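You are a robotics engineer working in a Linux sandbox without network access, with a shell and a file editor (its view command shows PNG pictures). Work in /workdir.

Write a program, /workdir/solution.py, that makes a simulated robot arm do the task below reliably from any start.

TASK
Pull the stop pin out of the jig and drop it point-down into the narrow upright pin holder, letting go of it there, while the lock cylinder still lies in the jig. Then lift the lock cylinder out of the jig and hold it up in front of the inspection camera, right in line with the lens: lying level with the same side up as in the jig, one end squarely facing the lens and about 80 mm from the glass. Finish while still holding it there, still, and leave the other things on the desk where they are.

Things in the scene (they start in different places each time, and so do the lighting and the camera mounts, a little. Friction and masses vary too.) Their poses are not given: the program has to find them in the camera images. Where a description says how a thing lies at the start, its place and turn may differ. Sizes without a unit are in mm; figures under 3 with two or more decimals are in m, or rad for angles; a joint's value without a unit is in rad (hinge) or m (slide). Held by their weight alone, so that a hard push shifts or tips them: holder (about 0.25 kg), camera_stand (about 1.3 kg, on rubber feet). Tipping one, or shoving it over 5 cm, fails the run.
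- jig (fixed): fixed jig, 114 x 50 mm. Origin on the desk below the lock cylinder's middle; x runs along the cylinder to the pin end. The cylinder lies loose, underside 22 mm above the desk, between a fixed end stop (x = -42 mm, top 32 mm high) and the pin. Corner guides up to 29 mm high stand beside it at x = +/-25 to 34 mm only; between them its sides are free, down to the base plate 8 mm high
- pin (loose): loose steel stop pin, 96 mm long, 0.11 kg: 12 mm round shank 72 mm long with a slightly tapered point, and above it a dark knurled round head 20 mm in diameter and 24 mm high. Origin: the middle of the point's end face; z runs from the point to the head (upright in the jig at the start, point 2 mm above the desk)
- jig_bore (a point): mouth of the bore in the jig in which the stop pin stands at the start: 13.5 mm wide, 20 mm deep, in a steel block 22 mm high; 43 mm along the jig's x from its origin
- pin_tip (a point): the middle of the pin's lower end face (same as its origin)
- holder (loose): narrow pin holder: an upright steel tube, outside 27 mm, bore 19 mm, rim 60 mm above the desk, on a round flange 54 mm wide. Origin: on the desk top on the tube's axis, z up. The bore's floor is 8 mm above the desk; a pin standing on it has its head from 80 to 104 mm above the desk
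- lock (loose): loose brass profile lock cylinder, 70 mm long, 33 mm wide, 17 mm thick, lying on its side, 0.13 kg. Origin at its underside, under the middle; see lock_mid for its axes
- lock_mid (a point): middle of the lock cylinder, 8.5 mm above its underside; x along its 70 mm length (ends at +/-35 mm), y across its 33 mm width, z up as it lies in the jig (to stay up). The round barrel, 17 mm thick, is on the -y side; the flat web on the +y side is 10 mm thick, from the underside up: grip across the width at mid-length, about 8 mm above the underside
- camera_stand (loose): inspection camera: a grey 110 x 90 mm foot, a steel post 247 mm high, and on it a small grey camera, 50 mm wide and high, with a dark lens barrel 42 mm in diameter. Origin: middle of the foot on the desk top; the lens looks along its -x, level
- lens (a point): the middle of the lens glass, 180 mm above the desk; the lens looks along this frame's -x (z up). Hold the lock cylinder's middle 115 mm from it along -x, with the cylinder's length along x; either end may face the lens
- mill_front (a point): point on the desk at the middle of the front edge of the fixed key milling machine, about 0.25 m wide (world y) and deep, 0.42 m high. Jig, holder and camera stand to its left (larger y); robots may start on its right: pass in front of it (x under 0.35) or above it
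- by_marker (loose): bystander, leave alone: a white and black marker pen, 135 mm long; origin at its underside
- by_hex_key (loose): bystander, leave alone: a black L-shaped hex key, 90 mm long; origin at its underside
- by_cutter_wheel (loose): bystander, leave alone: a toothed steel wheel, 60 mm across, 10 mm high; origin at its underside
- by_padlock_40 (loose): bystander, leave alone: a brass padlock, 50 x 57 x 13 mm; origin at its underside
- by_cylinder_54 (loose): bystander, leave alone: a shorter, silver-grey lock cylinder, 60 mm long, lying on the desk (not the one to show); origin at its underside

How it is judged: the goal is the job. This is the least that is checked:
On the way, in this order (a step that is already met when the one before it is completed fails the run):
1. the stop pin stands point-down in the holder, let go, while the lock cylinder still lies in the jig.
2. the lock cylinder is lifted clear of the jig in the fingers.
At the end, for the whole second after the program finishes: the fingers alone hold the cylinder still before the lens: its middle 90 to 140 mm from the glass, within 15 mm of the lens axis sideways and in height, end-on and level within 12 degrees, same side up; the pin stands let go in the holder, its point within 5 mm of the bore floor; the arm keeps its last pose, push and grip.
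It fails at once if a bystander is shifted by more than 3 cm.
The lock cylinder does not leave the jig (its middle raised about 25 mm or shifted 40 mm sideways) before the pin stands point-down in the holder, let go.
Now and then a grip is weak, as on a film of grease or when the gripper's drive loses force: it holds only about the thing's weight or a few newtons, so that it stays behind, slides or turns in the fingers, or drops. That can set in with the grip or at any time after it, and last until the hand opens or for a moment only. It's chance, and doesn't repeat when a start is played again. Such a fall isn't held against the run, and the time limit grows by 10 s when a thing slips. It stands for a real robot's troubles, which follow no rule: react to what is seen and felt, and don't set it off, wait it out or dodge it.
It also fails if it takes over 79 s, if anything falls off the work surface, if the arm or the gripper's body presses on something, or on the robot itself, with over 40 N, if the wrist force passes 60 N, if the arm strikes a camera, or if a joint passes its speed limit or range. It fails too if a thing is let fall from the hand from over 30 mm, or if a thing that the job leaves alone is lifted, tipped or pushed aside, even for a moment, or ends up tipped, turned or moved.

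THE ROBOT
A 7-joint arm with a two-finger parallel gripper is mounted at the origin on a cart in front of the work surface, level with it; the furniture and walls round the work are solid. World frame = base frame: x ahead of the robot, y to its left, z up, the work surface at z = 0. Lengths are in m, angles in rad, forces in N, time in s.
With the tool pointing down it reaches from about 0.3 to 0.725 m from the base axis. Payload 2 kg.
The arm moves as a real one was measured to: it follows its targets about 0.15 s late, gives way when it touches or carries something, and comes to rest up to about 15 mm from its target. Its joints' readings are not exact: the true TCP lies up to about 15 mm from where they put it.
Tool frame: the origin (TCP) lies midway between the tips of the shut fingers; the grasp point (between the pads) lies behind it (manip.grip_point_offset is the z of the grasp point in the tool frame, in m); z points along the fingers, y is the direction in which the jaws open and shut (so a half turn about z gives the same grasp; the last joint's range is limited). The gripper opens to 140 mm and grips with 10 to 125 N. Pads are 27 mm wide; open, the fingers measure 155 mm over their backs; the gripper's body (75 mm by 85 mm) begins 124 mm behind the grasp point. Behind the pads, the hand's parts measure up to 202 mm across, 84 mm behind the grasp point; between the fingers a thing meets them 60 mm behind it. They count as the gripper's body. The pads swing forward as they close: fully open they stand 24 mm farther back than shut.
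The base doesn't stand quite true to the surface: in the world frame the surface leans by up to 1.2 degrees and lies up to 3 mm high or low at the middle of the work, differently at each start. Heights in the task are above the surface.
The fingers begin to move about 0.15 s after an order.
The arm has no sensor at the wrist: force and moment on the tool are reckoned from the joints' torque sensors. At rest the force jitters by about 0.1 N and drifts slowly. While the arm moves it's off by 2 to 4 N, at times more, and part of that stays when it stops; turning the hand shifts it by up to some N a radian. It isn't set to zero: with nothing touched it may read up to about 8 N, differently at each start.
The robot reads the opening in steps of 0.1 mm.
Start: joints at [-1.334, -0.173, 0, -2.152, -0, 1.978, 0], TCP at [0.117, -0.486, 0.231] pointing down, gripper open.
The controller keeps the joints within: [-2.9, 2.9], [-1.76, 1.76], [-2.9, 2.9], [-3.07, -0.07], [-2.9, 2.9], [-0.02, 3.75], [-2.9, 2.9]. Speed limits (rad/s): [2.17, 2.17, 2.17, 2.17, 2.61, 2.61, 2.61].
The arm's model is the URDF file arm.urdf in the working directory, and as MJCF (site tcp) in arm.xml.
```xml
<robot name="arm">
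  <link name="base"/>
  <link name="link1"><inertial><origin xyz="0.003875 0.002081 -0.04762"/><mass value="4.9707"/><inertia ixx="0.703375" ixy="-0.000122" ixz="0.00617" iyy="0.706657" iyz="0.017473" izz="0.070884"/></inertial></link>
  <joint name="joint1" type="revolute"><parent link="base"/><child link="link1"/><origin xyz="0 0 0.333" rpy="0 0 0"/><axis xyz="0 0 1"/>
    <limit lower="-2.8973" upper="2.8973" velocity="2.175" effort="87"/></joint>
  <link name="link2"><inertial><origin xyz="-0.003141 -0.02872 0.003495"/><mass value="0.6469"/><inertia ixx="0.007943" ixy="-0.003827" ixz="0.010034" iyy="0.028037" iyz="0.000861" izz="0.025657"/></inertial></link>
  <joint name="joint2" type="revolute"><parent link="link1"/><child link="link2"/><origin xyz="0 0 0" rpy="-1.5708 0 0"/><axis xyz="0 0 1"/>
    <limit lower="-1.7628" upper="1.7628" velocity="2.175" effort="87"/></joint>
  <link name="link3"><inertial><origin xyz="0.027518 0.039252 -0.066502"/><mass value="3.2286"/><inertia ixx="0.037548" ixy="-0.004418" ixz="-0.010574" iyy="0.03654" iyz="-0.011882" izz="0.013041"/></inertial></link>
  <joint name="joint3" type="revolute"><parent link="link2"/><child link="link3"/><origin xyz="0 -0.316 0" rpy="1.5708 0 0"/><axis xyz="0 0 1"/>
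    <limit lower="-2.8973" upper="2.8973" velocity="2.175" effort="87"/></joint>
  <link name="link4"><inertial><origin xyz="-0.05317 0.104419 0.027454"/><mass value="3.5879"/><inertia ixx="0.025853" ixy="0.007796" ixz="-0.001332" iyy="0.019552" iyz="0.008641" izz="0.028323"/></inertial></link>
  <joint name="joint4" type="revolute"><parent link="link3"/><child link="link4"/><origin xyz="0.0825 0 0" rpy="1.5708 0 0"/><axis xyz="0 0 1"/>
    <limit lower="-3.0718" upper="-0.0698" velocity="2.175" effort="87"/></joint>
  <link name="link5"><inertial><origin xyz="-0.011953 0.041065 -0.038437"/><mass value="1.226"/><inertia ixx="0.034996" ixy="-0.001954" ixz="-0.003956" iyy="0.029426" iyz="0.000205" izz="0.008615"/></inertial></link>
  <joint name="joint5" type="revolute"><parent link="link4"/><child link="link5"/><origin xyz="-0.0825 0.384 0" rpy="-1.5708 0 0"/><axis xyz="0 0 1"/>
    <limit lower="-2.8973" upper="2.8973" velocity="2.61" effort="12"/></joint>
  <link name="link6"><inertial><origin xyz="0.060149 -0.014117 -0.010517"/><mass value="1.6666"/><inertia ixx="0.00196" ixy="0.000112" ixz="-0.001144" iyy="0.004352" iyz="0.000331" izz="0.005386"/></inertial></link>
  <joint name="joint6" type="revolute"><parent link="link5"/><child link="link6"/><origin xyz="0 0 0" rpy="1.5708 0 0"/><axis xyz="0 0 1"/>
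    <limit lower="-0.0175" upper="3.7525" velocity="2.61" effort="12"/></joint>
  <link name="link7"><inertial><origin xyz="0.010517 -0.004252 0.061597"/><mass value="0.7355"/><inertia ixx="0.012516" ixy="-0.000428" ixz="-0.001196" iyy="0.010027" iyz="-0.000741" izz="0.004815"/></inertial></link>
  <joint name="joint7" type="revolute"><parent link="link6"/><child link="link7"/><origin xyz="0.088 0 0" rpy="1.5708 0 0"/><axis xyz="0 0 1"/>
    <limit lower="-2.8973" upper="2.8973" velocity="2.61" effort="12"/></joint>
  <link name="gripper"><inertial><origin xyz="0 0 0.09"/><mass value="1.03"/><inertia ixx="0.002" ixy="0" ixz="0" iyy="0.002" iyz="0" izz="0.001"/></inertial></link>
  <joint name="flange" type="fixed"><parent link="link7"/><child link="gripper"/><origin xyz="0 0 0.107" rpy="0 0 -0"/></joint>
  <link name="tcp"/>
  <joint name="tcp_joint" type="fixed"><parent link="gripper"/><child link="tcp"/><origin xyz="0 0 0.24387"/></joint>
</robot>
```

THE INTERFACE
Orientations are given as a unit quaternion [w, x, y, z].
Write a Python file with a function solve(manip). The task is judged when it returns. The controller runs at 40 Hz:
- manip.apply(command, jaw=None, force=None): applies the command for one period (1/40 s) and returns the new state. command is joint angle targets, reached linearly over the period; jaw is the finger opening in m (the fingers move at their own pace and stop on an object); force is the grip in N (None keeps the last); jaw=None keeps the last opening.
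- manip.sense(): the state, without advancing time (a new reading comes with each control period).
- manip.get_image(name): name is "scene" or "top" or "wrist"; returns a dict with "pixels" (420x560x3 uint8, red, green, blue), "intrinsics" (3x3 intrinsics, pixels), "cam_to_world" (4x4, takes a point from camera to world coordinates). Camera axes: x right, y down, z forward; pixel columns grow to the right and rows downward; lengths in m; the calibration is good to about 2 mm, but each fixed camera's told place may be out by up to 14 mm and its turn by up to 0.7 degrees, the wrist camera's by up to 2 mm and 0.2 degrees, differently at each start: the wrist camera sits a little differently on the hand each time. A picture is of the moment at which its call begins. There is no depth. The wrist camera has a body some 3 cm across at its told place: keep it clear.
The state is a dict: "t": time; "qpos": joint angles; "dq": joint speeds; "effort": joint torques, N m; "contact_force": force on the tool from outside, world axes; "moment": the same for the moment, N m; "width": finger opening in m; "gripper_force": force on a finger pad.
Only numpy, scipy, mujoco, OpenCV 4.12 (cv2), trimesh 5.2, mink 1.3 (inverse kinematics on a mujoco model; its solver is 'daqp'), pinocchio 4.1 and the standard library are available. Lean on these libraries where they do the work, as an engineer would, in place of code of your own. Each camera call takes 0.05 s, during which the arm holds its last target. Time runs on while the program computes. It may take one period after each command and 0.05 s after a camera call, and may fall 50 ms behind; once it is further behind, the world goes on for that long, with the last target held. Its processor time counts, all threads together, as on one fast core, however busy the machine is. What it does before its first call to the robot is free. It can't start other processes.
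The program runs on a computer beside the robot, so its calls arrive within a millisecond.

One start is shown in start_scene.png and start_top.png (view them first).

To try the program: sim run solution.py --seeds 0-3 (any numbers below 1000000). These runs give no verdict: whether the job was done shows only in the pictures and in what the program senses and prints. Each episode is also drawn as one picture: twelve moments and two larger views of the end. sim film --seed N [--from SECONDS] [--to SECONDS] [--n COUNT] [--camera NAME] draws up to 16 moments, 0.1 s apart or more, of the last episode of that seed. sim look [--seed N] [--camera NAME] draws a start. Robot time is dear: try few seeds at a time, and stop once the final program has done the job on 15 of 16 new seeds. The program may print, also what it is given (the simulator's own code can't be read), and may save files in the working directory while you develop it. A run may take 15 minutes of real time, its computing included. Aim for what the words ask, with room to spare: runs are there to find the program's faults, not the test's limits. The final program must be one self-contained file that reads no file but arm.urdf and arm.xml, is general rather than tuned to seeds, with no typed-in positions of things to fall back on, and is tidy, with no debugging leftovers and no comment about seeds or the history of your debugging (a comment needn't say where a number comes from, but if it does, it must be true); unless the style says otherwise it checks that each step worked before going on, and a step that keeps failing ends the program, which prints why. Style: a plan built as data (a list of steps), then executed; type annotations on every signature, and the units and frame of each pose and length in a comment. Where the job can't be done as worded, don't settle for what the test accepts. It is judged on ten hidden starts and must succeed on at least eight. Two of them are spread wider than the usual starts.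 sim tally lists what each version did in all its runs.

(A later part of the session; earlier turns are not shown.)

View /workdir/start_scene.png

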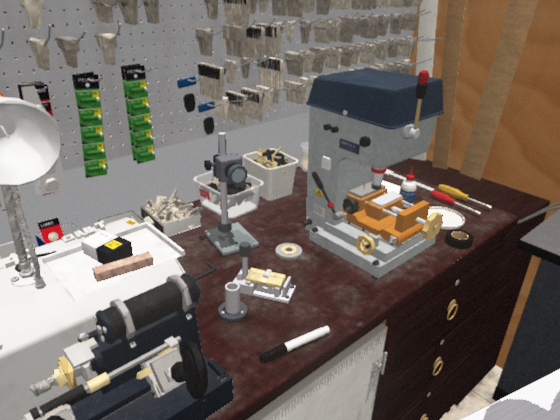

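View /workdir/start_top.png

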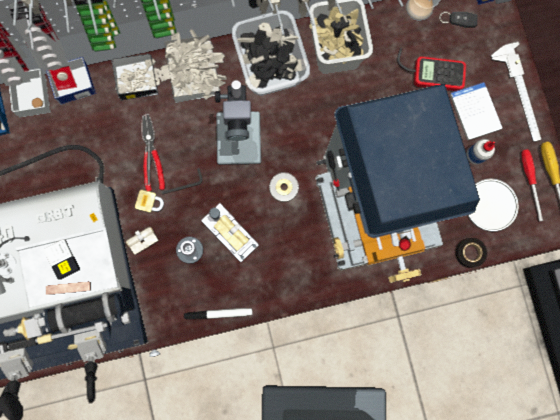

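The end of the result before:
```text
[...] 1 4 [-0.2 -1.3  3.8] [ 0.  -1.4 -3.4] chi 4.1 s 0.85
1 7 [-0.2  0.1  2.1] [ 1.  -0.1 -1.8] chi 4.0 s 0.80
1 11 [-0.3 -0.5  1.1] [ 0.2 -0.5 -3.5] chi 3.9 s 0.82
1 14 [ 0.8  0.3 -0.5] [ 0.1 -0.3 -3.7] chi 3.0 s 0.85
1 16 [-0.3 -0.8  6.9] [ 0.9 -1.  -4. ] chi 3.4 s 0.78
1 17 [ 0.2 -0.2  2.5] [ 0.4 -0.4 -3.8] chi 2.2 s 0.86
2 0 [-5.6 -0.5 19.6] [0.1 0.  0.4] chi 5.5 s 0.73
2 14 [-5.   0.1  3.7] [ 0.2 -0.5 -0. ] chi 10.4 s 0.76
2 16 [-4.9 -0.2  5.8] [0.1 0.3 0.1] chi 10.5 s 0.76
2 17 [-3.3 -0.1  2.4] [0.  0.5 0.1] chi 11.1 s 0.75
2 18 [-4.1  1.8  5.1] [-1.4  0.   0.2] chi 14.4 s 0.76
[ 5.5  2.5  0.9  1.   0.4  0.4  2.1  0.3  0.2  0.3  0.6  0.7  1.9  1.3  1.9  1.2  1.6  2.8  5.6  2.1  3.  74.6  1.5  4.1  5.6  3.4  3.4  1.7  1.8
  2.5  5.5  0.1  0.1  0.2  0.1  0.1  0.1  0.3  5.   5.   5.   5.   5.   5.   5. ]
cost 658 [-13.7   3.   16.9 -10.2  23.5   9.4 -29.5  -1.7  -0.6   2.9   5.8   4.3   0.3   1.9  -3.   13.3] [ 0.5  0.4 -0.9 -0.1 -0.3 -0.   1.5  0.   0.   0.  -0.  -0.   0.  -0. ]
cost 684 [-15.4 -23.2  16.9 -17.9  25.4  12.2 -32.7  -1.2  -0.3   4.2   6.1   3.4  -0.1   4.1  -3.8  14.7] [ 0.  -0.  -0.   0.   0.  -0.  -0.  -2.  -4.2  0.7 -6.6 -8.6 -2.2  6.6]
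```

```bash
cd /workdir; cat > dev/t7.py <<'E'
import sys,pickle,glob,time;sys.path.insert(0,'dev')
s=open('dev/t5.py').read().split("if __name__")[0].replace("5,6,7,16","5,7,11,16").replace("17,18)","17)");exec(s)
raw=[i['pixels'].copy() for i in ims]
for k1,f in((0,1),(-.03,1),(.03,1),(-.06,1),(0,.99),(0,1.01)):
  for i,r in zip(ims,raw):
    if i['name']=='wrist':
      K=i['intrinsics'].copy();K[0,0]*=f;K[1,1]*=f;i['pixels']=cv2.undistort(r,K,np.array([k1,0,0,0]),None,i['intrinsics'])
  print(k1,f,end=' ');go((JIG_WITH_PIN,HOLDER,STAND))
Z=[]
for f in sorted(glob.glob('data/probe*'))+sorted(glob.glob('data/start*'))[:10]:
    D=pickle.load(open(f,'rb'));V=View(D['top']);W=View(D['scene']);z=[]
    for sh,xs,ys,yaws in ((JIG_WITH_PIN,(.45,.55),(.15,.25,.35),np.arange(-.6,.61,.15)),(HOLDER,np.arange(.4,.6,.05),(.3,.35),[0]),(STAND,(.7,.78),(.17,.25),np.arange(-.3,.31,.15))):
        b=V.find(sh,[pose((x,y,0),a) for x in xs for y in ys for a in yaws],27,loose(.01,1e-4,.01,.1));c=W.find(sh,[b.pose],25,loose(.05,.05,.02,.1));z+=[V.fit(sh,b.pose,loose(.02,.1,.01,.1)).pose[2,3],c.pose[2,3],c.score]
    Z.append(z)
print(np.mean(Z,0)*1000,np.std(Z,0)*1000)
E
OMP_NUM_THREADS=1 python dev/t7.py | cut -c1-140
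```

```text
0 1 cost 360 [ -9.5  11.9  13.1  -1.7  26.1   6.7 -26.9  -1.   -1.1   2.3   4.8   1.4  -0.5   0.9  -0.8   9.8] [-0.  0.  0. -0.  0.  0.  0. 
-0.03 1 cost 359 [-10.3   8.1  12.7  -5.2  26.1   7.2 -28.6  -0.7  -1.6   4.9   4.1   1.   -0.8   0.3  -2.5   9.6] [-0.  0.  0. -0. -0.  0. 
0.03 1 cost 416 [ -8.6  15.4  13.2   1.3  26.    6.3 -25.2  -1.3  -0.7  -0.1   5.5   1.7  -0.3   1.4   0.9   9.9] [-0.  0. -0. -0. -0. -0.  
-0.06 1 cost 425 [-11.2   3.9  12.5  -8.8  26.    7.6 -30.4  -0.4  -2.1   7.6   3.4   0.8  -1.   -0.2  -4.4   9.6] [-0.  0. -0. -0. -0.  0. 
0 0.99 cost 400 [ -9.    9.   12.2  -3.1  26.2   7.  -26.9  -0.6  -1.4   5.8   4.4   0.2  -0.9   1.6  -2.8   9.8] [ 0.  0. -0.  0. -0.  0. -
0 1.01 cost 363 [ -9.9  15.3  14.1   0.4  25.9   6.3 -26.9  -1.5  -0.9  -1.4   5.    2.6  -0.1   0.3   0.9   9.8] [ 0. -0.  0. -0. -0. -0. -
[  7.    6.3 570.3 -23.   -8.1 777.3 -22.3  -1.1 619.6] [ 7.8  8.8 31.8  8.2  7.9 49.8  8.7  7.3 29.1]
```

```bash
cd /workdir; python - <<'E'
s=open('dev/a_vision.py').read()
s=s.replace("Box((-55, -45, 0), (55, 45, 11))","Box((-54, -44, 0), (54, 44, 12))").replace("Box((-10.5, -25, 155), (22, 25, 205))","Box((-10.5, -24.5, 155), (22, 24.5, 205))")
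s=s.replace('''
PIN = Shape''','''# The mill's frame: on the desk under the middle of its hood, x towards its back, y to the work side.
HOOD_PARTS = [Box((-112, -93, 300), (108, 93, 305)), Box((-96, -80, 305), (96, 80, 365))]

PIN = Shape''').replace("STAND = Shape(STAND_PARTS, 0.005)\n",'''STAND = Shape(STAND_PARTS, 0.005)
HOOD = Shape(HOOD_PARTS, 0.008)

# Room that the arm keeps out of (mm, in the named thing's frame).
KEEP_OUT = {
    "mill": HOOD_PARTS + [
        Box((-105, -90, 0), (108, 90, 300)),  # column and head, with their knobs
        Box((-150, -115, 0), (108, 118, 85)),  # base and hand wheel
        Box((-195, -60, 0), (80, 105, 170)),  # vice and side lever
        Box((-150, 0, 290), (-110, 60, 420)),  # feed lever
        Box((-210, 510, 0), (130, 900, 170)),  # the machine that bounds the work area on the other side
    ],
    "stand": [Box((-55, -45, 0), (55, 45, 12)), Box((25, -14, 0), (53, 14, 247)), Box((-41, -25, 155), (55, 40, 205))],
    "holder": [Box((-27, -27, 0), (27, 27, 8)), Box((-14, -14, 0), (14, 14, 60))],
    "jig": [Box((-54, -25, 0), (60, 25, 39))],
}

PIN_IN_JIG = pose((0.043, 0, 0.002))  # jig frame
PIN_IN_HOLDER = pose((0, 0, 0.008))  # holder frame
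PIN_HEAD = (0.0, 0.0, 0.084)  # m, pin frame: middle of the head
HEAD_WIDTH = 0.020  # m
RIM_HEIGHT = 0.060  # m, holder frame
LOCK_IN_JIG = pose((0, 0, 0.0305))  # jig frame
LOCK_WIDTH = 0.033  # m
LENS = pose((-0.040, 0, 0.180))  # stand frame
ON_SHOW = LENS @ pose((-0.115, 0, 0))  # stand frame: the lock cylinder with its end 80 mm from the glass
''')
s=s.replace('''image: dict[str, Array], blockers: Sequence[Array] = ()) -> None:
        """`blockers`: corners (m, world frame) of convex bodies within which black is taken for the hand."""
        self.camera: Pose = image["cam_to_world"]
''','''image: dict[str, Array], camera: Pose, blockers: Sequence[Array] = ()) -> None:
        """`camera`: world frame. `blockers`: corners (m, world frame) of bodies within which black is the hand."""
        self.camera = camera
''').replace("from scipy.spatial","from scipy.interpolate import CubicSpline\nfrom scipy.spatial")
s=s.replace('''

# ------------------------------------------------------------------------------------ geometry''','''

class StepFailed(Exception):
    """A step did not have its effect; the message says what was seen or felt instead."""


# ------------------------------------------------------------------------------------ geometry''')
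s+='''

# ---------------------------------------------------------------------------------- kinematics

class Kinematics:
    """The arm's model. Joint angles here are true ones (rad), not readings."""

    # Spheres round the arm's links: body, middle (m, that body's frame), radius (m).
    LINK_SPHERES = [
        ("link4", (0, 0, 0), 0.07), ("link4", (-0.08, 0.09, 0), 0.06), ("link5", (0, 0, -0.22), 0.06),
        ("link5", (0, 0.07, -0.11), 0.045), ("link5", (0, 0.07, 0), 0.06), ("link6", (0, 0, 0), 0.056),
        ("link6", (0.085, 0.035, 0), 0.052), ("link6", (0.085, -0.015, 0), 0.052), ("link7", (0, 0, 0.08), 0.048),
        ("link7", (0.04, 0.062, 0.083), 0.02), ("link7", (0.062, 0.04, 0.083), 0.02),
        ("gripper", (0, 0, 0.025), 0.04), ("gripper", (0, 0, 0.065), 0.043), ("gripper", (-0.075, 0.021, 0.018), 0.02),
    ]

    def __init__(self) -> None:
        self.model = mujoco.MjModel.from_xml_path("arm.xml")
        self.configuration = mink.Configuration(self.model)
        self.reach = mink.FrameTask("tcp", "site", position_cost=1.0, orientation_cost=0.4, lm_damping=0.1)
        self.posture = mink.PostureTask(self.model, np.array([0, 0, 0.004, 0, 0.002, 0, 0]))
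        self.posture.set_target(np.zeros(7))
        self.limits = [mink.ConfigurationLimit(self.model, min_distance_from_limits=0.08)]

    def tool(self, joints: Array) -> Pose:
        """The tool frame in the world frame."""
        self.configuration.update(joints)
        site, out = self.configuration.data.site("tcp"), np.eye(4)
        out[:3, :3], out[:3, 3] = site.xmat.reshape(3, 3), site.xpos
        return out

    def flange_jacobians(self, joints: Array) -> tuple[Array, Array]:
        """Shift (m) and turn (rad) of the flange along the world's axes, per rad of each joint."""
        self.configuration.update(joints)
        shift, turn = np.zeros((3, 7)), np.zeros((3, 7))
        mujoco.mj_jacBody(self.model, self.configuration.data, shift, turn, self.model.body("gripper").id)
        return shift, turn

    def solve(self, target: Pose, joints: Array) -> Array:
        """Joint angles near `joints` that put the tool at `target` (world frame)."""
        self.configuration.update(joints)
        self.reach.set_target(mink.SE3.from_matrix(target))
        for _ in range(12):
            step = mink.solve_ik(self.configuration, [self.reach, self.posture], 1.0, "daqp", 1e-4, limits=self.limits)
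            self.configuration.integrate_inplace(step, 1.0)
            error = self.reach.compute_error(self.configuration)
            if np.linalg.norm(error[:3]) < 2e-4 and np.linalg.norm(error[3:]) < 2e-3:
                return self.configuration.q
        raise StepFailed("the pose is out of the arm's reach")

    def line(self, joints: Array, target: Pose) -> Array:
        """Joint angles along a straight move of the TCP to `target` (world frame), the start included."""
        ends = []
        for frame in (self.tool(joints), target):
            yaw, pitch, roll = Rotation.from_matrix(frame[:3, :3] * [1, -1, -1]).as_euler("ZYX")
            bearing = heading(frame[:3, 3])  # the last joint can turn the hand only half a turn from this
            ends.append(np.r_[frame[:3, 3], bearing + (yaw - bearing + np.pi) % (2 * np.pi) - np.pi, pitch, roll])
        count = 2 + int(np.max(np.abs(ends[1] - ends[0]) / [0.04, 0.04, 0.04, 0.25, 0.15, 0.15]))
        path = [joints]
        for *position, yaw, pitch, roll in np.linspace(*ends, count)[1:]:
            path.append(self.solve(pose(position, yaw, pitch, roll + np.pi), path[-1]))
        return np.array(path)

    def spheres(self, joints: Array, opening: float) -> tuple[Array, Array]:
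        """Middles (m, world frame) and radii (m) of spheres round the arm and the hand behind its pads."""
        half = opening / 2  # m
        fingers = [(0, side * y, z) for side in (1, -1) for y, z in  # m, tool frame
                   ((half + 0.015, -0.07), (0.030 + 0.75 * half, -0.10), (0.042 + 0.4 * half, -0.13), (0.048, -0.155))]
        middles = list(carry(self.tool(joints), fingers))
        for name, middle, _ in self.LINK_SPHERES:
            body = self.configuration.data.body(name)
            middles.append(body.xpos + body.xmat.reshape(3, 3) @ middle)
        return np.array(middles), np.array([0.016] * len(fingers) + [s[2] for s in self.LINK_SPHERES])


def hand_down(position: Sequence[float], yaw: float, pitch: float = 0.0) -> Pose:
    """Tool pose (m, rad, the caller's frame) pointing down; a negative pitch swings the fingers towards tool x."""
    return pose(position, yaw, pitch, np.pi)


def hand_blockers(tool: Pose, opening: float) -> list[Array]:
    """Corners (m, world frame) of bodies that enclose the pads, finger links and palm."""
    half = opening / 2  # m
    pad = [(y, z) for y in (half, half + 0.011) for z in (0.002, -0.08)]  # m, tool frame
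    link = [(half, -0.06), (half + 0.04, -0.06), (0.002, -0.16), (0.07, -0.16)]
    palm = [(y, z) for y in (0, 0.04) for z in (-0.143, -0.16)]
    return [carry(tool, [(x, side * y, z) for x in (-depth, depth) for y, z in part])
            for side in (1, -1) for part, depth in ((pad, 0.015), (link, 0.02), (palm, 0.02))]


# --------------------------------------------------------------------------------- calibration

class Estimate:
    """Kalman filter over the joints' reading errors, the cameras' mounting errors, the desk and the things on it."""

    # Standard deviations at the start. Cameras: shift (m) and turn (rad) in the camera's frame. Desk: height (m),
    # pitch and roll (rad) in the world frame. Things: x, y (m) and yaw (rad) in the desk's frame.
    SPREADS = {"joints": [0.012] * 7, "wrist": [0.001] * 3 + [0.002] * 3, "top": [0.008] * 3 + [0.007] * 3,
               "scene": [0.008] * 3 + [0.007] * 3, "desk": [0.002, 0.012, 0.012],
               "jig": [0.1, 0.1, 0.3], "holder": [0.1, 0.1, 0.3], "stand": [0.1, 0.1, 0.3]}

    def __init__(self, kinematics: Kinematics) -> None:
        self.kinematics = kinematics
        stops = np.cumsum([len(spread) for spread in self.SPREADS.values()])
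        self.part = {name: slice(stop - len(spread), stop) for (name, spread), stop in zip(self.SPREADS.items(), stops)}
        self.state = np.zeros(stops[-1])
        self.covariance = np.diag(np.concatenate(list(self.SPREADS.values())) ** 2)

    @property
    def joint_errors(self) -> Array:
        """True joint angles less their readings (rad)."""
        return self.state[self.part["joints"]]

    def put(self, name: str, at: Pose) -> None:
        """Start a thing off at a world pose."""
        self.state[self.part[name]] = at[0, 3], at[1, 3], heading(at[:3, 0])

    def desk(self) -> Pose:
        """The desk's frame: the world frame raised and leant, about the jig, onto the desk top."""
        height, pitch, roll = self.state[self.part["desk"]]
        x, y, _ = self.state[self.part["jig"]]
        return moved(np.eye(4), (x, y, height), (roll, pitch, 0)) @ moved(np.eye(4), (-x, -y, 0))

    def thing(self, name: str) -> Pose:
        """World pose of the jig, the holder or the stand."""
        x, y, yaw = self.state[self.part[name]]
        return self.desk() @ moved(np.eye(4), (x, y, 0), (0, 0, yaw))

    def camera(self, name: str, told: Pose, readings: Array) -> Pose:
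        """A camera's world pose from its told one and the joint readings (rad) of the same moment."""
        if name == "wrist":
            tool = self.kinematics.tool
            told = tool(readings + self.joint_errors) @ np.linalg.inv(tool(readings)) @ told
        return told @ moved(np.eye(4), *np.split(self.state[self.part[name]], 2))

    def learn(self, name: str, match: Match, shot: Shot) -> bool:
        """Take in a sighting of a thing; False if it is too far from what is known to be believed."""
        def expected() -> Pose:
            camera = self.camera(shot.name, shot.image["cam_to_world"], shot.readings)
            return shot.view.camera @ np.linalg.inv(camera) @ self.thing(name)

        def offset(to: Pose) -> Array:
            return np.r_[to[:3, 3] - base[:3, 3], turn_between(base, to)]

        base, state, columns = expected(), self.state, []
        for nudge in 1e-4 * np.eye(len(state)):
            self.state = state + nudge
            columns.append(offset(expected()) / 1e-4)
        self.state, jacobian, surprise = state, np.array(columns).T, offset(match.pose)
        # The shapes are not exact, least of all in scale, which tells their distance.
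        floor = np.diag([0.0003] * 3 + [0.005] * 3) ** 2
        sight = 0.01 * (match.pose[:3, 3] - shot.view.camera[:3, 3])  # m, world frame
        floor[:3, :3] += np.outer(sight, sight)
        spread = floor + jacobian @ self.covariance @ jacobian.T
        weight = np.linalg.solve(np.eye(6) + match.information @ spread, match.information)
        if surprise @ weight @ surprise > 60:
            return False
        gain = self.covariance @ jacobian.T @ weight
        self.state = state + gain @ surprise
        self.covariance -= gain @ jacobian @ self.covariance
        self.covariance[:7, :7] += 0.0004 ** 2 * np.eye(7)  # the reading errors wander a little
        return True


class Shot(NamedTuple):
    name: str  # of the camera
    image: dict[str, Array]
    readings: Array  # rad, the joints when it was taken
    view: View


# -------------------------------------------------------------------------------------- motion

class Arm:
    """Follows joint paths closely by making up for the drives' lag and friction."""

    PERIOD = 0.025  # s
    JOINT_SPEED = 1.3  # rad/s, highest planned
    # The drives act as springs and dampers on each joint (per rad) and on the flange (per m, per rad).
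    STIFFNESS = np.array([44.5, 28.6, 42.0, 24.8, 49.8, 19.7, 21.2]), 790.0, 29.5
    DAMPING = np.array([4.7, 6.5, 5.3, 5.4, 3.8, 0.9, 2.2]), 33.0, 3.8
    FRICTION = np.array([0.88, 1.2, 0.76, 0.91, 1.13, 1.0, 1.03])  # N m
    SAG = 3.0  # N of the hand's weight that the drives do not hold up

    def __init__(self, manip: Any, kinematics: Kinematics, estimate: Estimate) -> None:
        self.manip, self.kinematics, self.estimate = manip, kinematics, estimate
        self.wanted = deque([self.readings] * 5, maxlen=5)  # rad, as readings; the newest last
        self.trim = np.zeros(7)  # rad

    @property
    def readings(self) -> Array:
        return np.array(self.manip.sense()["qpos"])

    @property
    def opening(self) -> float:
        return float(self.manip.sense()["width"])

    @property
    def force(self) -> Array:
        """Force on the tool (N, world axes), not zeroed."""
        return np.array(self.manip.sense()["contact_force"])

    @property
    def tool(self) -> Pose:
        """Where the tool is (world frame)."""
        return self.kinematics.tool(self.readings + self.estimate.joint_errors)

    @property
    def planned(self) -> Array:
        """True joint angles (rad) from which the next move starts."""
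        return self.wanted[-1] + self.estimate.joint_errors

    def _tick(self, wanted: Array, creep: bool = True, **gripper: float) -> None:
        """One control period towards `wanted` (rad, as readings). Without `creep`, friction may hold the joints."""
        state = self.manip.sense()
        self.wanted.append(wanted)
        shift, turn = self.kinematics.flange_jacobians(state["qpos"])
        stiffness, damping = (np.diag(joint) + linear * shift.T @ shift + angular * turn.T @ turn
                              for joint, linear, angular in (self.STIFFNESS, self.DAMPING))
        speeds = np.diff(self.wanted, axis=0) / self.PERIOD  # rad/s
        error = self.wanted[0] - state["qpos"]  # rad, against the order that is taking effect now
        coming = creep * (error + 0.07 * (speeds[0] - state["dq"]))  # rad, when this order will take effect
        self.trim = np.clip(self.trim + 0.7 * self.PERIOD * np.clip(error, -0.004, 0.004), -0.02, 0.02)
        torque = (0.85 * damping @ speeds[-1] + self.SAG * shift[2]
                  + 0.85 * self.FRICTION * np.tanh(speeds[-1] / 0.003 + coming / 0.0018))
        self.manip.apply(wanted + 0.6 * coming + self.trim + np.linalg.solve(stiffness, torque), **gripper)

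    def settle(self, duration: float, **gripper: float) -> None:
        """Stay on the spot for `duration` (s) and end at rest."""
        for left in reversed(range(max(1, round(duration / self.PERIOD)))):
            self._tick(self.wanted[-1], creep=left > 0, **gripper)

    def yield_here(self) -> None:
        """Take the place where the arm is as the place where it should be."""
        self.wanted.extend([self.readings] * 5)
        self.settle(0)

    def move(self, target: Pose, speed: float = 0.45, rest: float = 0.3, until: Callable[[], bool] = bool) -> bool:
        """Move straight to `target` (world frame) at up to `speed` (m/s); True if `until` stopped the move."""
        distance = np.linalg.norm(target[:3, 3] - self.kinematics.tool(self.planned)[:3, 3])  # m
        path = self.kinematics.line(self.planned, target) - self.estimate.joint_errors
        swing = np.abs(np.diff(path, axis=0)).max() * (len(path) - 1)  # rad, at the steepest part's rate
        duration = max(1.875 * distance / speed, 1.875 * swing / self.JOINT_SPEED, 0.25 + 1.8 * np.sqrt(distance))
        spline = CubicSpline(np.linspace(0, 1, len(path)), path)
        times = np.arange(self.PERIOD, duration + rest + self.PERIOD, self.PERIOD)  # s
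        for u in np.minimum(times / duration, 1.0):
            self._tick(spline(u ** 3 * (10 - 15 * u + 6 * u * u)))
            if until():
                self.yield_here()
                return True
        self.settle(0)
        return False

    def lower(self, target: Pose, speed: float, push: float) -> bool:
        """Move down to `target` (world frame) at up to `speed` (m/s); True if `push` (N) from below stopped it."""
        idle = self.force[2]
        return self.move(target, speed, until=lambda: self.force[2] - idle > push)

    def set_jaws(self, opening: float, force: float) -> float:
        """Drive the fingers to `opening` (m) with `force` (N); returns the opening (m) at which they stop."""
        widths = [self.opening]
        while len(widths) < 80 and (len(widths) < 12 or abs(widths[-1] - widths[-5]) > 0.0002):
            self.settle(0, jaw=opening, force=force)
            widths.append(self.opening)
        return widths[-1]


# ------------------------------------------------------------------------------------- the job

SEEN = 0.45  # least score of a thing that counts as seen
GRIP = 60.0  # N
PIN_OPENING = 0.050  # m
LOCK_OPENING = 0.062  # m
LOOK_OPENING = 0.100  # m: leaves the wrist camera a view between the fingers
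ROOM = 0.025  # m of clearance beyond which more is worth nothing
TRAVEL_HEIGHT = 0.27  # m, world z of the TCP: over everything but the mill
# World frame: the TCP's way round the mill, in front of it, from its right to its left.
RIGHT_OF_MILL, LEFT_OF_MILL = hand_down((0.30, -0.15, 0.30), -0.4), hand_down((0.31, 0.20, 0.30), 0.4)


class Option(NamedTuple):
    """One way to do something, as the tool poses (world frame) that it passes."""
    poses: list[Pose]
    cost: float  # m of clearance worth giving up to avoid it


class Job:
    """What is known about the scene, and the actions that the plan's steps are made of."""

    def __init__(self, manip: Any) -> None:
        self.manip = manip
        self.kinematics = Kinematics()
        self.estimate = Estimate(self.kinematics)
        self.arm = Arm(manip, self.kinematics, self.estimate)
        self.first_top = self.shoot("top")
        self.mill = self.pin = self.lock = np.eye(4)  # world frame, as last seen at rest
        self.held = np.eye(4)  # tool frame: the thing in the fingers
        self.pin_placed = False

    # -- looking

    def shoot(self, name: str) -> Shot:
        readings = self.arm.readings
        blockers = hand_blockers(self.arm.tool, self.arm.opening)
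        image = self.manip.get_image(name)
        camera = self.estimate.camera(name, image["cam_to_world"], readings)
        return Shot(name, image, readings, View(image, camera, blockers))

    def sight(self, shot: Shot, name: str, shape: Shape, window: int) -> bool:
        """Look for the jig, holder or stand within `window` px of where it should be, and learn from it."""
        match = shot.view.find(shape, [self.estimate.thing(name)], window, loose(0.03, 0.03, 0.03, 0.05))
        believed = match.score > SEEN and self.estimate.learn(name, match, shot)
        shot.view.camera = self.estimate.camera(shot.name, shot.image["cam_to_world"], shot.readings)
        return believed

    def sight_all(self, shot: Shot, window: int) -> list[str]:
        shapes = {"jig": JIG_WITH_PIN, "holder": HOLDER, "stand": STAND}
        return [name for name, shape in shapes.items() if self.sight(shot, name, shape, window)]

    def find_mill(self, guesses: Iterable[Pose]) -> None:
        top = self.first_top
        top.view.camera = self.estimate.camera("top", top.image["cam_to_world"], top.readings)
        match = top.view.find(HOOD, guesses, 27, loose(0.02, 0, 0, 0.1))
        if match.score < SEEN:
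            raise StepFailed("the top camera does not show the mill")
        self.mill = match.pose

    # -- choosing ways

    def clearance(self, joints: Array, opening: float, frames: dict[str, Pose]) -> float:
        """Least gap (m) between the arm and the desk or a keep-out box; `frames` take world points to each thing."""
        middles, radii = self.kinematics.spheres(joints, opening)
        gaps = [middles[:, 2]]
        for name, boxes in KEEP_OUT.items():
            points, (low, high) = carry(frames[name], middles), np.array(boxes).transpose(1, 0, 2)[:, :, None] / 1000
            outside = np.maximum(low - points, points - high)
            gaps.extend(np.linalg.norm(np.maximum(outside, 0), axis=2) + np.minimum(outside.max(axis=2), 0))
        return float(np.min(np.array(gaps) - radii))

    def choose(self, options: Iterable[Option], opening: float, room: float = ROOM) -> list[Pose]:
        """The poses of the reachable option that best trades its cost against clearance up to `room` (m)."""
        frames = {name: np.linalg.inv(self.mill if name == "mill" else self.estimate.thing(name)) for name in KEEP_OUT}
        best, best_merit = [], -np.inf
        for option in sorted(options, key=lambda o: o.cost):
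            joints, gap = self.arm.planned, room
            try:
                for target in option.poses:
                    if gap - option.cost <= best_merit:
                        break
                    path = self.kinematics.line(joints, target)
                    joints, gap = path[-1], min(gap, *(self.clearance(q, opening, frames) for q in path[1:]))
            except StepFailed:
                continue
            if gap > -0.015 and gap - option.cost > best_merit:
                best, best_merit = option.poses, gap - option.cost
        if not best:
            raise StepFailed("the arm has no clear way to get there")
        return best

    # -- getting to know the scene

    def survey(self) -> None:
        """Find jig, holder, stand and mill anywhere on the desk ahead, in the fixed cameras."""
        def grid(xs: Array, ys: Array, yaws: Sequence[float]) -> list[Pose]:  # m and rad, world frame
            return [pose((x, y, 0), yaw) for x, y, yaw in itertools.product(xs, ys, yaws)]

        view, freedom = self.first_top.view, loose(0.01, 0, 0.01, 0.1)
        near, far, across = np.arange(0.35, 0.7, 0.1), np.arange(0.6, 0.85, 0.1), np.arange(0.1, 0.55, 0.1)
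        rounds = [view.slide(HOLDER, guess, 15) for guess in grid(np.arange(0.3, 0.75, 0.05), np.arange(0.05, 0.55, 0.05), [0])]
        found = {
            "jig": view.find(JIG_WITH_PIN, grid(near, across, np.arange(-1.35, 1.4, 0.15)), 27, freedom, 5),
            "holder": view.find(HOLDER, [m.pose for m in rounds if m.score > 0.3 and not view.is_yellow(HOLDER, m.pose)], 4, freedom, 5),
            "stand": view.find(STAND, grid(far, across, np.arange(-0.75, 0.8, 0.15)), 27, freedom, 5),
        }
        for name, match in found.items():
            if match.score < SEEN:
                raise StepFailed(f"the top camera does not show the {name}")
            self.estimate.put(name, match.pose)
        self.sight_all(self.first_top, 4)
        self.sight_all(self.shoot("scene"), 30)
        self.find_mill(grid(np.arange(0.5, 0.75, 0.1), np.arange(-0.1, 0.15, 0.1), np.arange(-0.5, 0.55, 0.1)))

    def pass_mill(self) -> None:
        self.arm.settle(0, jaw=LOOK_OPENING, force=GRIP)
        if self.arm.tool[1, 3] < RIGHT_OF_MILL[1, 3]:
            self.arm.move(RIGHT_OF_MILL, 0.6, rest=0)
        self.arm.move(LEFT_OF_MILL, 0.6, rest=0)
        if np.linalg.norm(self.arm.tool[:3, 3] - LEFT_OF_MILL[:3, 3]) > 0.03:
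            raise StepFailed("the arm did not follow")

    def look_over_desk(self) -> None:
        """A first wrist picture, with the hand turned well aside so that the joints' errors can be told apart."""
        middle = (self.estimate.thing("jig")[:3, 3] + self.estimate.thing("holder")[:3, 3]) / 2  # m, world frame
        options = [Option([hand_down(middle + (0, aside, 0.2), 1.3)], 0.1 * aside) for aside in (0.04, 0.08, 0.12)]
        self.arm.move(*self.choose(options, LOOK_OPENING, 0.05))
        if not self.sight_all(self.shoot("wrist"), 50):
            raise StepFailed("the wrist camera shows neither jig nor holder")

    def look_at_stand(self) -> None:
        lens = self.estimate.thing("stand") @ LENS
        options = [Option([lens @ pose(yaw=yaw) @ hand_down((-0.12, 0.008, 0.07), 0, -0.45)], 0.02 * abs(yaw))
                   for yaw in np.arange(-1.0, 0.5, 0.2)]
        self.arm.move(*self.choose(options, LOOK_OPENING, 0.04))
        if "stand" not in self.sight_all(self.shoot("wrist"), 25):
            raise StepFailed("the wrist camera does not show the stand")
        self.find_mill([self.estimate.desk() @ pose((*self.mill[:2, 3], 0), heading(self.mill[:3, 0]))])

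    # -- gripping

    def grip(self, thing: Pose, width: float) -> None:
        """Close on a thing (world pose) that is `width` (m) wide; the pads centre it."""
        self.held = np.linalg.inv(self.arm.tool) @ thing
        self.held[1, 3] = 0
        self.arm.set_jaws(0, GRIP)
        self.arm.yield_here()
        self.check_width(width)

    def check_width(self, width: float) -> None:
        if abs(self.arm.opening - width) > 0.007:
            raise StepFailed(f"the fingers are {1000 * self.arm.opening:.0f} mm apart, not {1000 * width:.0f}")

    def see_held(self, view: View, shape: Shape, pivot: Sequence[float]) -> None:
        """Measure the held thing, which can slide along the pads and swing about `pivot` (m, its own frame)."""
        tool = self.arm.tool
        at = tool @ self.held
        x, y, z = tool[:3, :3].T
        lever = at[:3, 3] - carry(at, pivot)  # m, world frame
        freedom = np.array([np.r_[spread * axis, 0, 0, 0] for spread, axis in ((0.003, x), (0.002, y), (0.002, z))]
                           + [spread * np.r_[np.cross(axis, lever), axis] for spread, axis in ((0.01, x), (0.05, y), (0.02, z))])
        match = view.find(shape, [at], 6, freedom)
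        if match.score < 0.3:
            raise StepFailed("the wrist camera does not show the thing in the fingers")
        self.held = np.linalg.inv(tool) @ match.pose

    # -- the pin

    def find_pin(self) -> None:
        self.pin = self.estimate.thing("jig") @ PIN_IN_JIG

    def grip_pin(self) -> None:
        options = []
        for spin in np.arange(-1.2, 1.9, 0.2):
            grasp = self.pin @ hand_down(PIN_HEAD, spin) @ pose((0, 0, 0.02))
            options.append(Option([moved(grasp, 0.055 * UP), grasp], 0.005 * abs(heading(grasp[:3, 0]) - 0.55)))
        hover, grasp = self.choose(options, PIN_OPENING)
        self.arm.settle(0, jaw=PIN_OPENING)
        self.arm.move(hover)
        shot = self.shoot("wrist")
        self.sight(shot, "jig", JIG_WITH_PIN, 15)
        match = shot.view.find(PIN, [self.estimate.thing("jig") @ PIN_IN_JIG], 5, loose(0.001, 0.0005, 0.03, 0))
        if match.score < 0.3:
            raise StepFailed("the wrist camera does not show the pin")
        grasp = moved(grasp, carry(match.pose, PIN_HEAD) - carry(self.pin, PIN_HEAD))
        self.pin = match.pose
        if self.arm.lower(grasp, 0.12, 12):
            raise StepFailed("the fingers met something on the way down")
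        self.grip(self.pin, HEAD_WIDTH)

    def lift_pin(self) -> None:
        self.arm.move(moved(self.arm.tool, 0.09 * self.pin[:3, 2]), 0.15)
        self.check_width(HEAD_WIDTH)
        self.see_held(self.shoot("wrist").view, PIN, PIN_HEAD)

    def over_holder(self, tool: Pose, height: float) -> Pose:
        """The world pose nearest `tool` that has the held pin upright, its point `height` (m) up the holder's axis."""
        holder = self.estimate.thing("holder")
        turn = Rotation.align_vectors([holder[:3, 2]], [(tool @ self.held)[:3, 2]])[0].as_rotvec()
        tool = moved(tool, (0, 0, 0), turn * (np.linalg.norm(turn) > 0.04))
        return moved(tool, carry(holder, (0, 0, height)) - (tool @ self.held)[:3, 3])

    def aim_pin(self) -> None:
        options = []
        for spin in np.arange(-1.2, 1.3, 0.3):
            tool = moved(self.arm.tool, (0, 0, 0), spin * UP)
            options.append(Option([self.over_holder(tool, h) for h in (0.09, 0.008)], 0.005 * abs(spin)))
        tool, _ = self.choose(options, PIN_OPENING)
        self.arm.move(tool, 0.3)
        for attempt in range(4):
            self.check_width(HEAD_WIDTH)
            shot = self.shoot("wrist")
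            if not self.sight(shot, "holder", HOLDER, 12):
                raise StepFailed("the wrist camera does not show the holder")
            self.see_held(shot.view, PIN, PIN_HEAD)
            tool = self.over_holder(tool, RIM_HEIGHT + 0.012)
            if attempt and np.linalg.norm((tool @ self.held - self.arm.tool @ self.held)[:2, 3]) < 0.0012:
                return
            self.arm.move(tool, 0.1, rest=0.4)
        raise StepFailed("the pin's point does not stay over the bore")

    def lower_pin(self) -> None:
        self.arm.lower(self.over_holder(self.kinematics.tool(self.arm.planned), 0.004), 0.07, 6)
        height = (np.linalg.inv(self.estimate.thing("holder")) @ self.arm.tool @ self.held)[2, 3]  # m, holder frame
        print('tip height', height)
        if height > 0.025:
            raise StepFailed("the pin stopped short of the bore's floor")

    def release_pin(self) -> None:
        self.arm.set_jaws(PIN_OPENING, GRIP)
        self.arm.move(moved(self.arm.tool, 0.07 * UP), 0.2)
        match = self.shoot("wrist").view.find(PIN, [self.estimate.thing("holder") @ PIN_IN_HOLDER], 10, loose(0.002, 0.001, 0.08, 0))
        self.pin_placed = True

    # -- the lock cylinder

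    def find_lock(self) -> None:
        self.lock = self.estimate.thing("jig") @ LOCK_IN_JIG

    def grip_lock(self) -> None:
        options = []
        for pitch in (0, -0.2, -0.4, -0.55):
            hold = hand_down((0, 0, -0.001), 0, pitch) @ pose((0, 0, 0.013))
            grasp = self.lock @ hold
            options.append(Option([moved(grasp, 0.115 * UP), grasp], 0.02 * abs(pitch)))
        hover, grasp = self.choose(options, LOCK_OPENING)
        hold = np.linalg.inv(self.lock) @ grasp
        self.arm.settle(0, jaw=LOCK_OPENING)
        self.arm.move(hover, rest=0)
        self.arm.move(moved(grasp, 0.04 * UP))
        shot = self.shoot("wrist")
        self.sight(shot, "jig", JIG, 15)
        match = shot.view.find(LOCK, [self.estimate.thing("jig") @ LOCK_IN_JIG], 10, loose(0.003, 0.0005, 0.005, 0.05))
        self.lock = match.pose
        if self.arm.lower(self.lock @ hold, 0.08, 12):
            raise StepFailed("the fingers met something on the way down")
        self.grip(self.lock, LOCK_WIDTH)

    def lift_lock(self) -> None:
        self.see_held(self.shoot("wrist").view, LOCK, (0, 0, 0))
        self.arm.move(moved(self.arm.tool, 0.115 * UP), 0.2)
        self.check_width(LOCK_WIDTH)
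        self.see_held(self.shoot("wrist").view, LOCK, (0, 0, 0))

    def show_lock(self) -> None:
        self.arm.move(self.estimate.thing("stand") @ ON_SHOW @ np.linalg.inv(self.held), 0.25, rest=0.5)
        self.check_width(LOCK_WIDTH)
        self.see_held(self.shoot("wrist").view, LOCK, (0, 0, 0))


# ------------------------------------------------------------------------------------ the plan

class Step(NamedTuple):
    name: str
    action: Callable[[Job], None]  # raises StepFailed unless its check passes


PLAN = [Step(f.__name__, f) for f in (Job.survey, Job.pass_mill, Job.look_over_desk, Job.look_at_stand, Job.find_pin, Job.grip_pin, Job.lift_pin,
    Job.aim_pin, Job.lower_pin, Job.release_pin, Job.find_lock, Job.grip_lock, Job.lift_lock, Job.show_lock)]


def solve(manip: Any) -> None:
    job = Job(manip)
    for step in PLAN:
        print(f"{manip.sense()['t']:5.1f} s  {step.name}")
        try:
            step.action(job)
        except StepFailed as failure:
            print(f"stopped: {failure}")
            return
'''
s=s.replace('''    def slide(self''','''    def is_yellow(self, shape: Shape, at: Pose) -> bool:
        """Whether much of the shape's outline at a world pose lies on brass."""
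        yellowness = self.sample(self.colours, self.outline(shape, at)[1][:, None])[:, 0, 2]
        return bool(np.percentile(yellowness, 80) > 25)

    def slide(self''').replace("self.fit(shape, m.pose, freedom) for m in slid[:tries]), key","self.fit(shape, self.slide(shape, m.pose, 4).pose, freedom) for m in slid[:tries]),\n                   key")
open('solution.py','w').write(s)
E
cat > dev/wrap.py <<'E'
# runs solution.py with logging of states, pictures and fits
import pickle,time,types,sys,os,traceback,numpy as np
S=types.ModuleType('sol');sys.modules['sol']=S;exec(compile(open('solution.py').read(),'solution.py','exec'),S.__dict__)
np.set_printoptions(precision=1,suppress=True,linewidth=170)
NAMES={id(v):k for k,v in S.__dict__.items() if isinstance(v,S.Shape)}
def solve(manip,hook=None):
    L=dict(log=[],ims=[],fits=[],learn=[],out=[]);J=[]
    class M:
        grip_point_offset=manip.grip_point_offset
        def sense(s): return manip.sense()
        def apply(s,q,**k):
            if hook and J: k=hook(J[0],L,k)
            st=manip.apply(q,**k);L['log'].append((np.array(q),st,J[0].arm.wanted[1],k));return st
        def get_image(s,n):
            st=manip.sense();im=manip.get_image(n);im=dict(im,s=st,name=n,k=len(L['ims']));L['ims'].append(im);return im
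    vi,vf,ji,le=S.View.__init__,S.View.find,S.Job.__init__,S.Estimate.learn
    def init(s,im,*a,**k): vi(s,im,*a,**k);s.k=im['k']
    def find(s,sh,*a,**k):
        m=vf(s,sh,*a,**k);L['fits'].append((s.k,NAMES.get(id(sh)),s.camera.copy(),m.pose,m.score,J[0].arm.tool,J[0].estimate.state.copy()));return m
    def jinit(s,m): J.append(s);ji(s,m)
    def learn(s,n,m,shot):
        r=le(s,n,m,shot)
        if not r: print('   rejected',n,shot.name)
        return r
    def pr(*a): L['out'].append(' '.join(map(str,a)))
    S.View.__init__,S.View.find,S.Job.__init__,S.Estimate.learn,S.print=init,find,jinit,learn,pr
    m=M()
    try: S.solve(m)
    except Exception: traceback.print_exc(file=sys.stdout)
    finally:
        j=J[0];L.update(state=j.estimate.state,held=j.held,mill=j.mill)
        print(' | '.join(o.strip() for o in L['out']))
        try:
            L['tool']=j.arm.tool
            for n in('scene','top','wrist'): m.get_image(n)
        except BaseException: pass
        f='data/run_%d.pkl'%int(time.time()*1e6);pickle.dump(L,open(f,'wb'));print('FILE',f)
        S.View.__init__,S.View.find,S.Job.__init__,S.Estimate.learn=vi,vf,ji,le
E
cat > dev/run.sh <<'E'
cd /workdir; sim run ${2:-dev/wrap.py} --seeds $1 > /tmp/run.out 2>&1
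awk '/^seed [0-9]+:/{s=$2;sub(":","",s)} /FILE/{print "mv "$2" data/r"s".pkl"}' /tmp/run.out | sh; grep -v -E "FILE|printed:" /tmp/run.out | sed 's/(forces smoothed.*limit)//'
E
cat > dev/show.py <<'E'
import sys,pickle;sys.path[:0]=['.','dev']
import solution as S;from solution import *;from viz import *
np.set_printoptions(precision=1,suppress=True,linewidth=170)
L=pickle.load(open('data/r%s.pkl'%sys.argv[1],'rb'));I=[];t0=float(sys.argv[2]) if len(sys.argv)>2 else 0;t1=float(sys.argv[3]) if len(sys.argv)>3 else 999
for k,n,C,P,sc,T,x in L['fits']:
    im=L['ims'][k]
    if not t0<=im['s']['t']<=t1: continue
    H=np.linalg.inv(T)@P
    print('%4.1f'%im['s']['t'],im['name'],n,'%.2f'%sc,P[:3,3]*1000,np.degrees(P[:2,2]),'tool',H[:3,3]*1000,np.degrees(H[:2,2]),'w%.1f'%(im['s']['width']*1000))
    I.append(label(crop(im,View(im,C),[(getattr(S,n),P)],300,22),'%.1f %s %.2f'%(im['s']['t'],n,sc)))
print(L['state'][:28]*1000)
sheet(I,6)
E
sh dev/run.sh 0; python dev/show.py 0
```

View /workdir/pics/a.png

```text
seed 0: ran (20.16 s, 1.16 s of it while the program computed)
  peaks : {'wrist_N': 3.13, 'joint_speed': 0.65}
    0.1 s  survey | 1.1 s  pass_mill | 3.8 s  look_over_desk | 5.7 s  look_at_stand | 9.4 s  find_pin | 9.4 s  grip_pin | 13.3 s  lift_pin | 14.8 s  aim_pin | stopped: the wrist camera does not show the thing in the fingers
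seed 0 drawn, picture: /workdir/pics/film_39_0.png
1 run
 0.0 top JIG_WITH_PIN 0.65 [503.9 277.5  -0. ] [0.  0.1] tool [-650.9 -554.9  231.5] [-0.3 -0.1] w140.0
 0.0 top HOLDER 0.86 [551.1 364.7  -0. ] [0.6 0.3] tool [-724.6 -621.3  231.6] [-0.3 -0.6] w140.0
 0.0 top STAND 0.74 [753.  254.7   0. ] [-0.5 -0.4] tool [-570.3 -791.7  231.3] [0.1 0.6] w140.0
 0.0 top JIG_WITH_PIN 0.66 [502.9 276.3  16.4] [-0.6  0. ] tool [-650.  -553.7  215.1] [-0.3  0.6] w140.0
 0.0 top HOLDER 0.85 [549.2 365.6 -14. ] [1.3 0.8] tool [-725.9 -619.6  245.6] [-0.6 -1.5] w140.0
 0.0 top STAND 0.74 [751.3 255.6   8.1] [-0.8 -0.5] tool [-571.6 -790.3  223.2] [0.2 0.8] w140.0
 0.9 scene JIG_WITH_PIN 0.60 [479.6 273.8  10.4] [-0.4 -0.7] tool [-653.  -530.5  221.1] [0.4 0.6] w140.0
 0.9 scene HOLDER 0.79 [548.5 356.7  -6.5] [ 0.1 -0.8] tool [-717.4 -616.9  238.2] [0.6 0.1] w140.0
 0.9 scene STAND 0.60 [739.8 253.6  -3.1] [ 0.1 -1.2] tool [-572.3 -778.6  234.4] [1.1 0.2] w140.0
 0.0 top HOOD 0.71 [631.3 -35.   -0. ] [0. 0.] tool [-317.2 -605.5  230.6] [-0.1 -0. ] w140.0
 5.6 wrist JIG_WITH_PIN 0.72 [507.9 266.8  16. ] [-2.2  0.6] tool [-90.   16.7 185.4] [ 0.2 -2.3] w100.0
 5.6 wrist HOLDER 0.82 [540.5 362.9  -5.3] [0.7 0.4] tool [  7.4  39.9 193.5] [ 0.8 -1.4] w100.0
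 5.6 wrist STAND 0.47 [740.5 254.    4.1] [-0.5 -0.7] tool [-49.3 259.2 179.8] [-0.3 -2. ] w100.0
 9.3 wrist JIG_WITH_PIN 0.61 [495.1 277.    4.7] [-0.2 -0.4] tool [-185.7    0.6  184.7] [25.  -0.1] w100.0
 9.3 wrist HOLDER 0.85 [541.9 363.4   0.2] [ 0.5 -0.3] tool [-149.6  -89.1  206.8] [25.6 -0.2] w100.0
 9.3 wrist STAND 0.74 [744.1 254.1  -2.4] [ 0.1 -0.3] tool [ 35.4   9.5 300.2] [25.3 -0.2] w100.0
 0.0 top HOOD 0.71 [635.7 -27.6  -0.6] [-0.1 -0.4] tool [-48.3 297.6 255.1] [25.2 -0.1] w140.0
11.6 wrist JIG_WITH_PIN 0.58 [497.8 274.5   4.3] [-0.6  0.1] tool [-31.4 -27.7 117.7] [ 0.1 -0.8] w50.0
11.6 wrist PIN 0.56 [541.7 268.7   3.9] [-1.4 -1.6] tool [  1.8   1.3 118.8] [-1.7  0.2] w50.0
14.8 wrist PIN 0.51 [538.4 266.1  90.7] [-0.6 -1. ] tool [ 2.2 -1.2 66.5] [-0.8  0.3] w15.6
16.0 wrist HOLDER 0.66 [544.7 361.    1.1] [0.5 0.4] tool [  2.2   0.2 156.7] [ 0.8 -0.3] w15.6
16.0 wrist PIN 0.39 [542.5 361.6  89.2] [ 0.5 -0.1] tool [ 0.6 -0.7 69.3] [0.6 0.1] w15.6
17.0 wrist HOLDER 0.62 [544.  362.3   2.7] [ 0.3 -0.1] tool [ -0.2  -0.7 140.8] [0.5 0.1] w15.6
17.0 wrist PIN 0.35 [543.1 360.9  72. ] [2.  1.3] tool [-1.4 -0.7 71.5] [2.7 0. ] w15.6
17.8 wrist HOLDER 0.67 [544.  362.    3.1] [0.4 0.1] tool [ -3.6  -1.5 142. ] [3.2 0.2] w15.6
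17.8 wrist PIN 0.35 [540.3 357.4  71.9] [2.5 1.8] tool [-6.2 -0.4 73.2] [5.8 0.1] w15.6
18.7 wrist HOLDER 0.66 [544.2 362.    3.5] [ 0.2 -0.2] tool [-12.6  -1.2 143.2] [6.  0.4] w15.6
18.7 wrist PIN 0.28 [539.5 356.6  72.8] [3.9 2.9] tool [-12.6   0.2  73.6] [10.8  0.1] w15.6
[ -5.   12.9   9.   -5.1  18.    5.3 -19.5  -0.6  -0.8   0.3  -1.1   1.3  -0.1   2.3  -0.7   6.9  -4.8  -0.3  -5.5 -13.1   8.1   1.1  12.6   3.9  -9.    2.1  -2.1   4.2]
```

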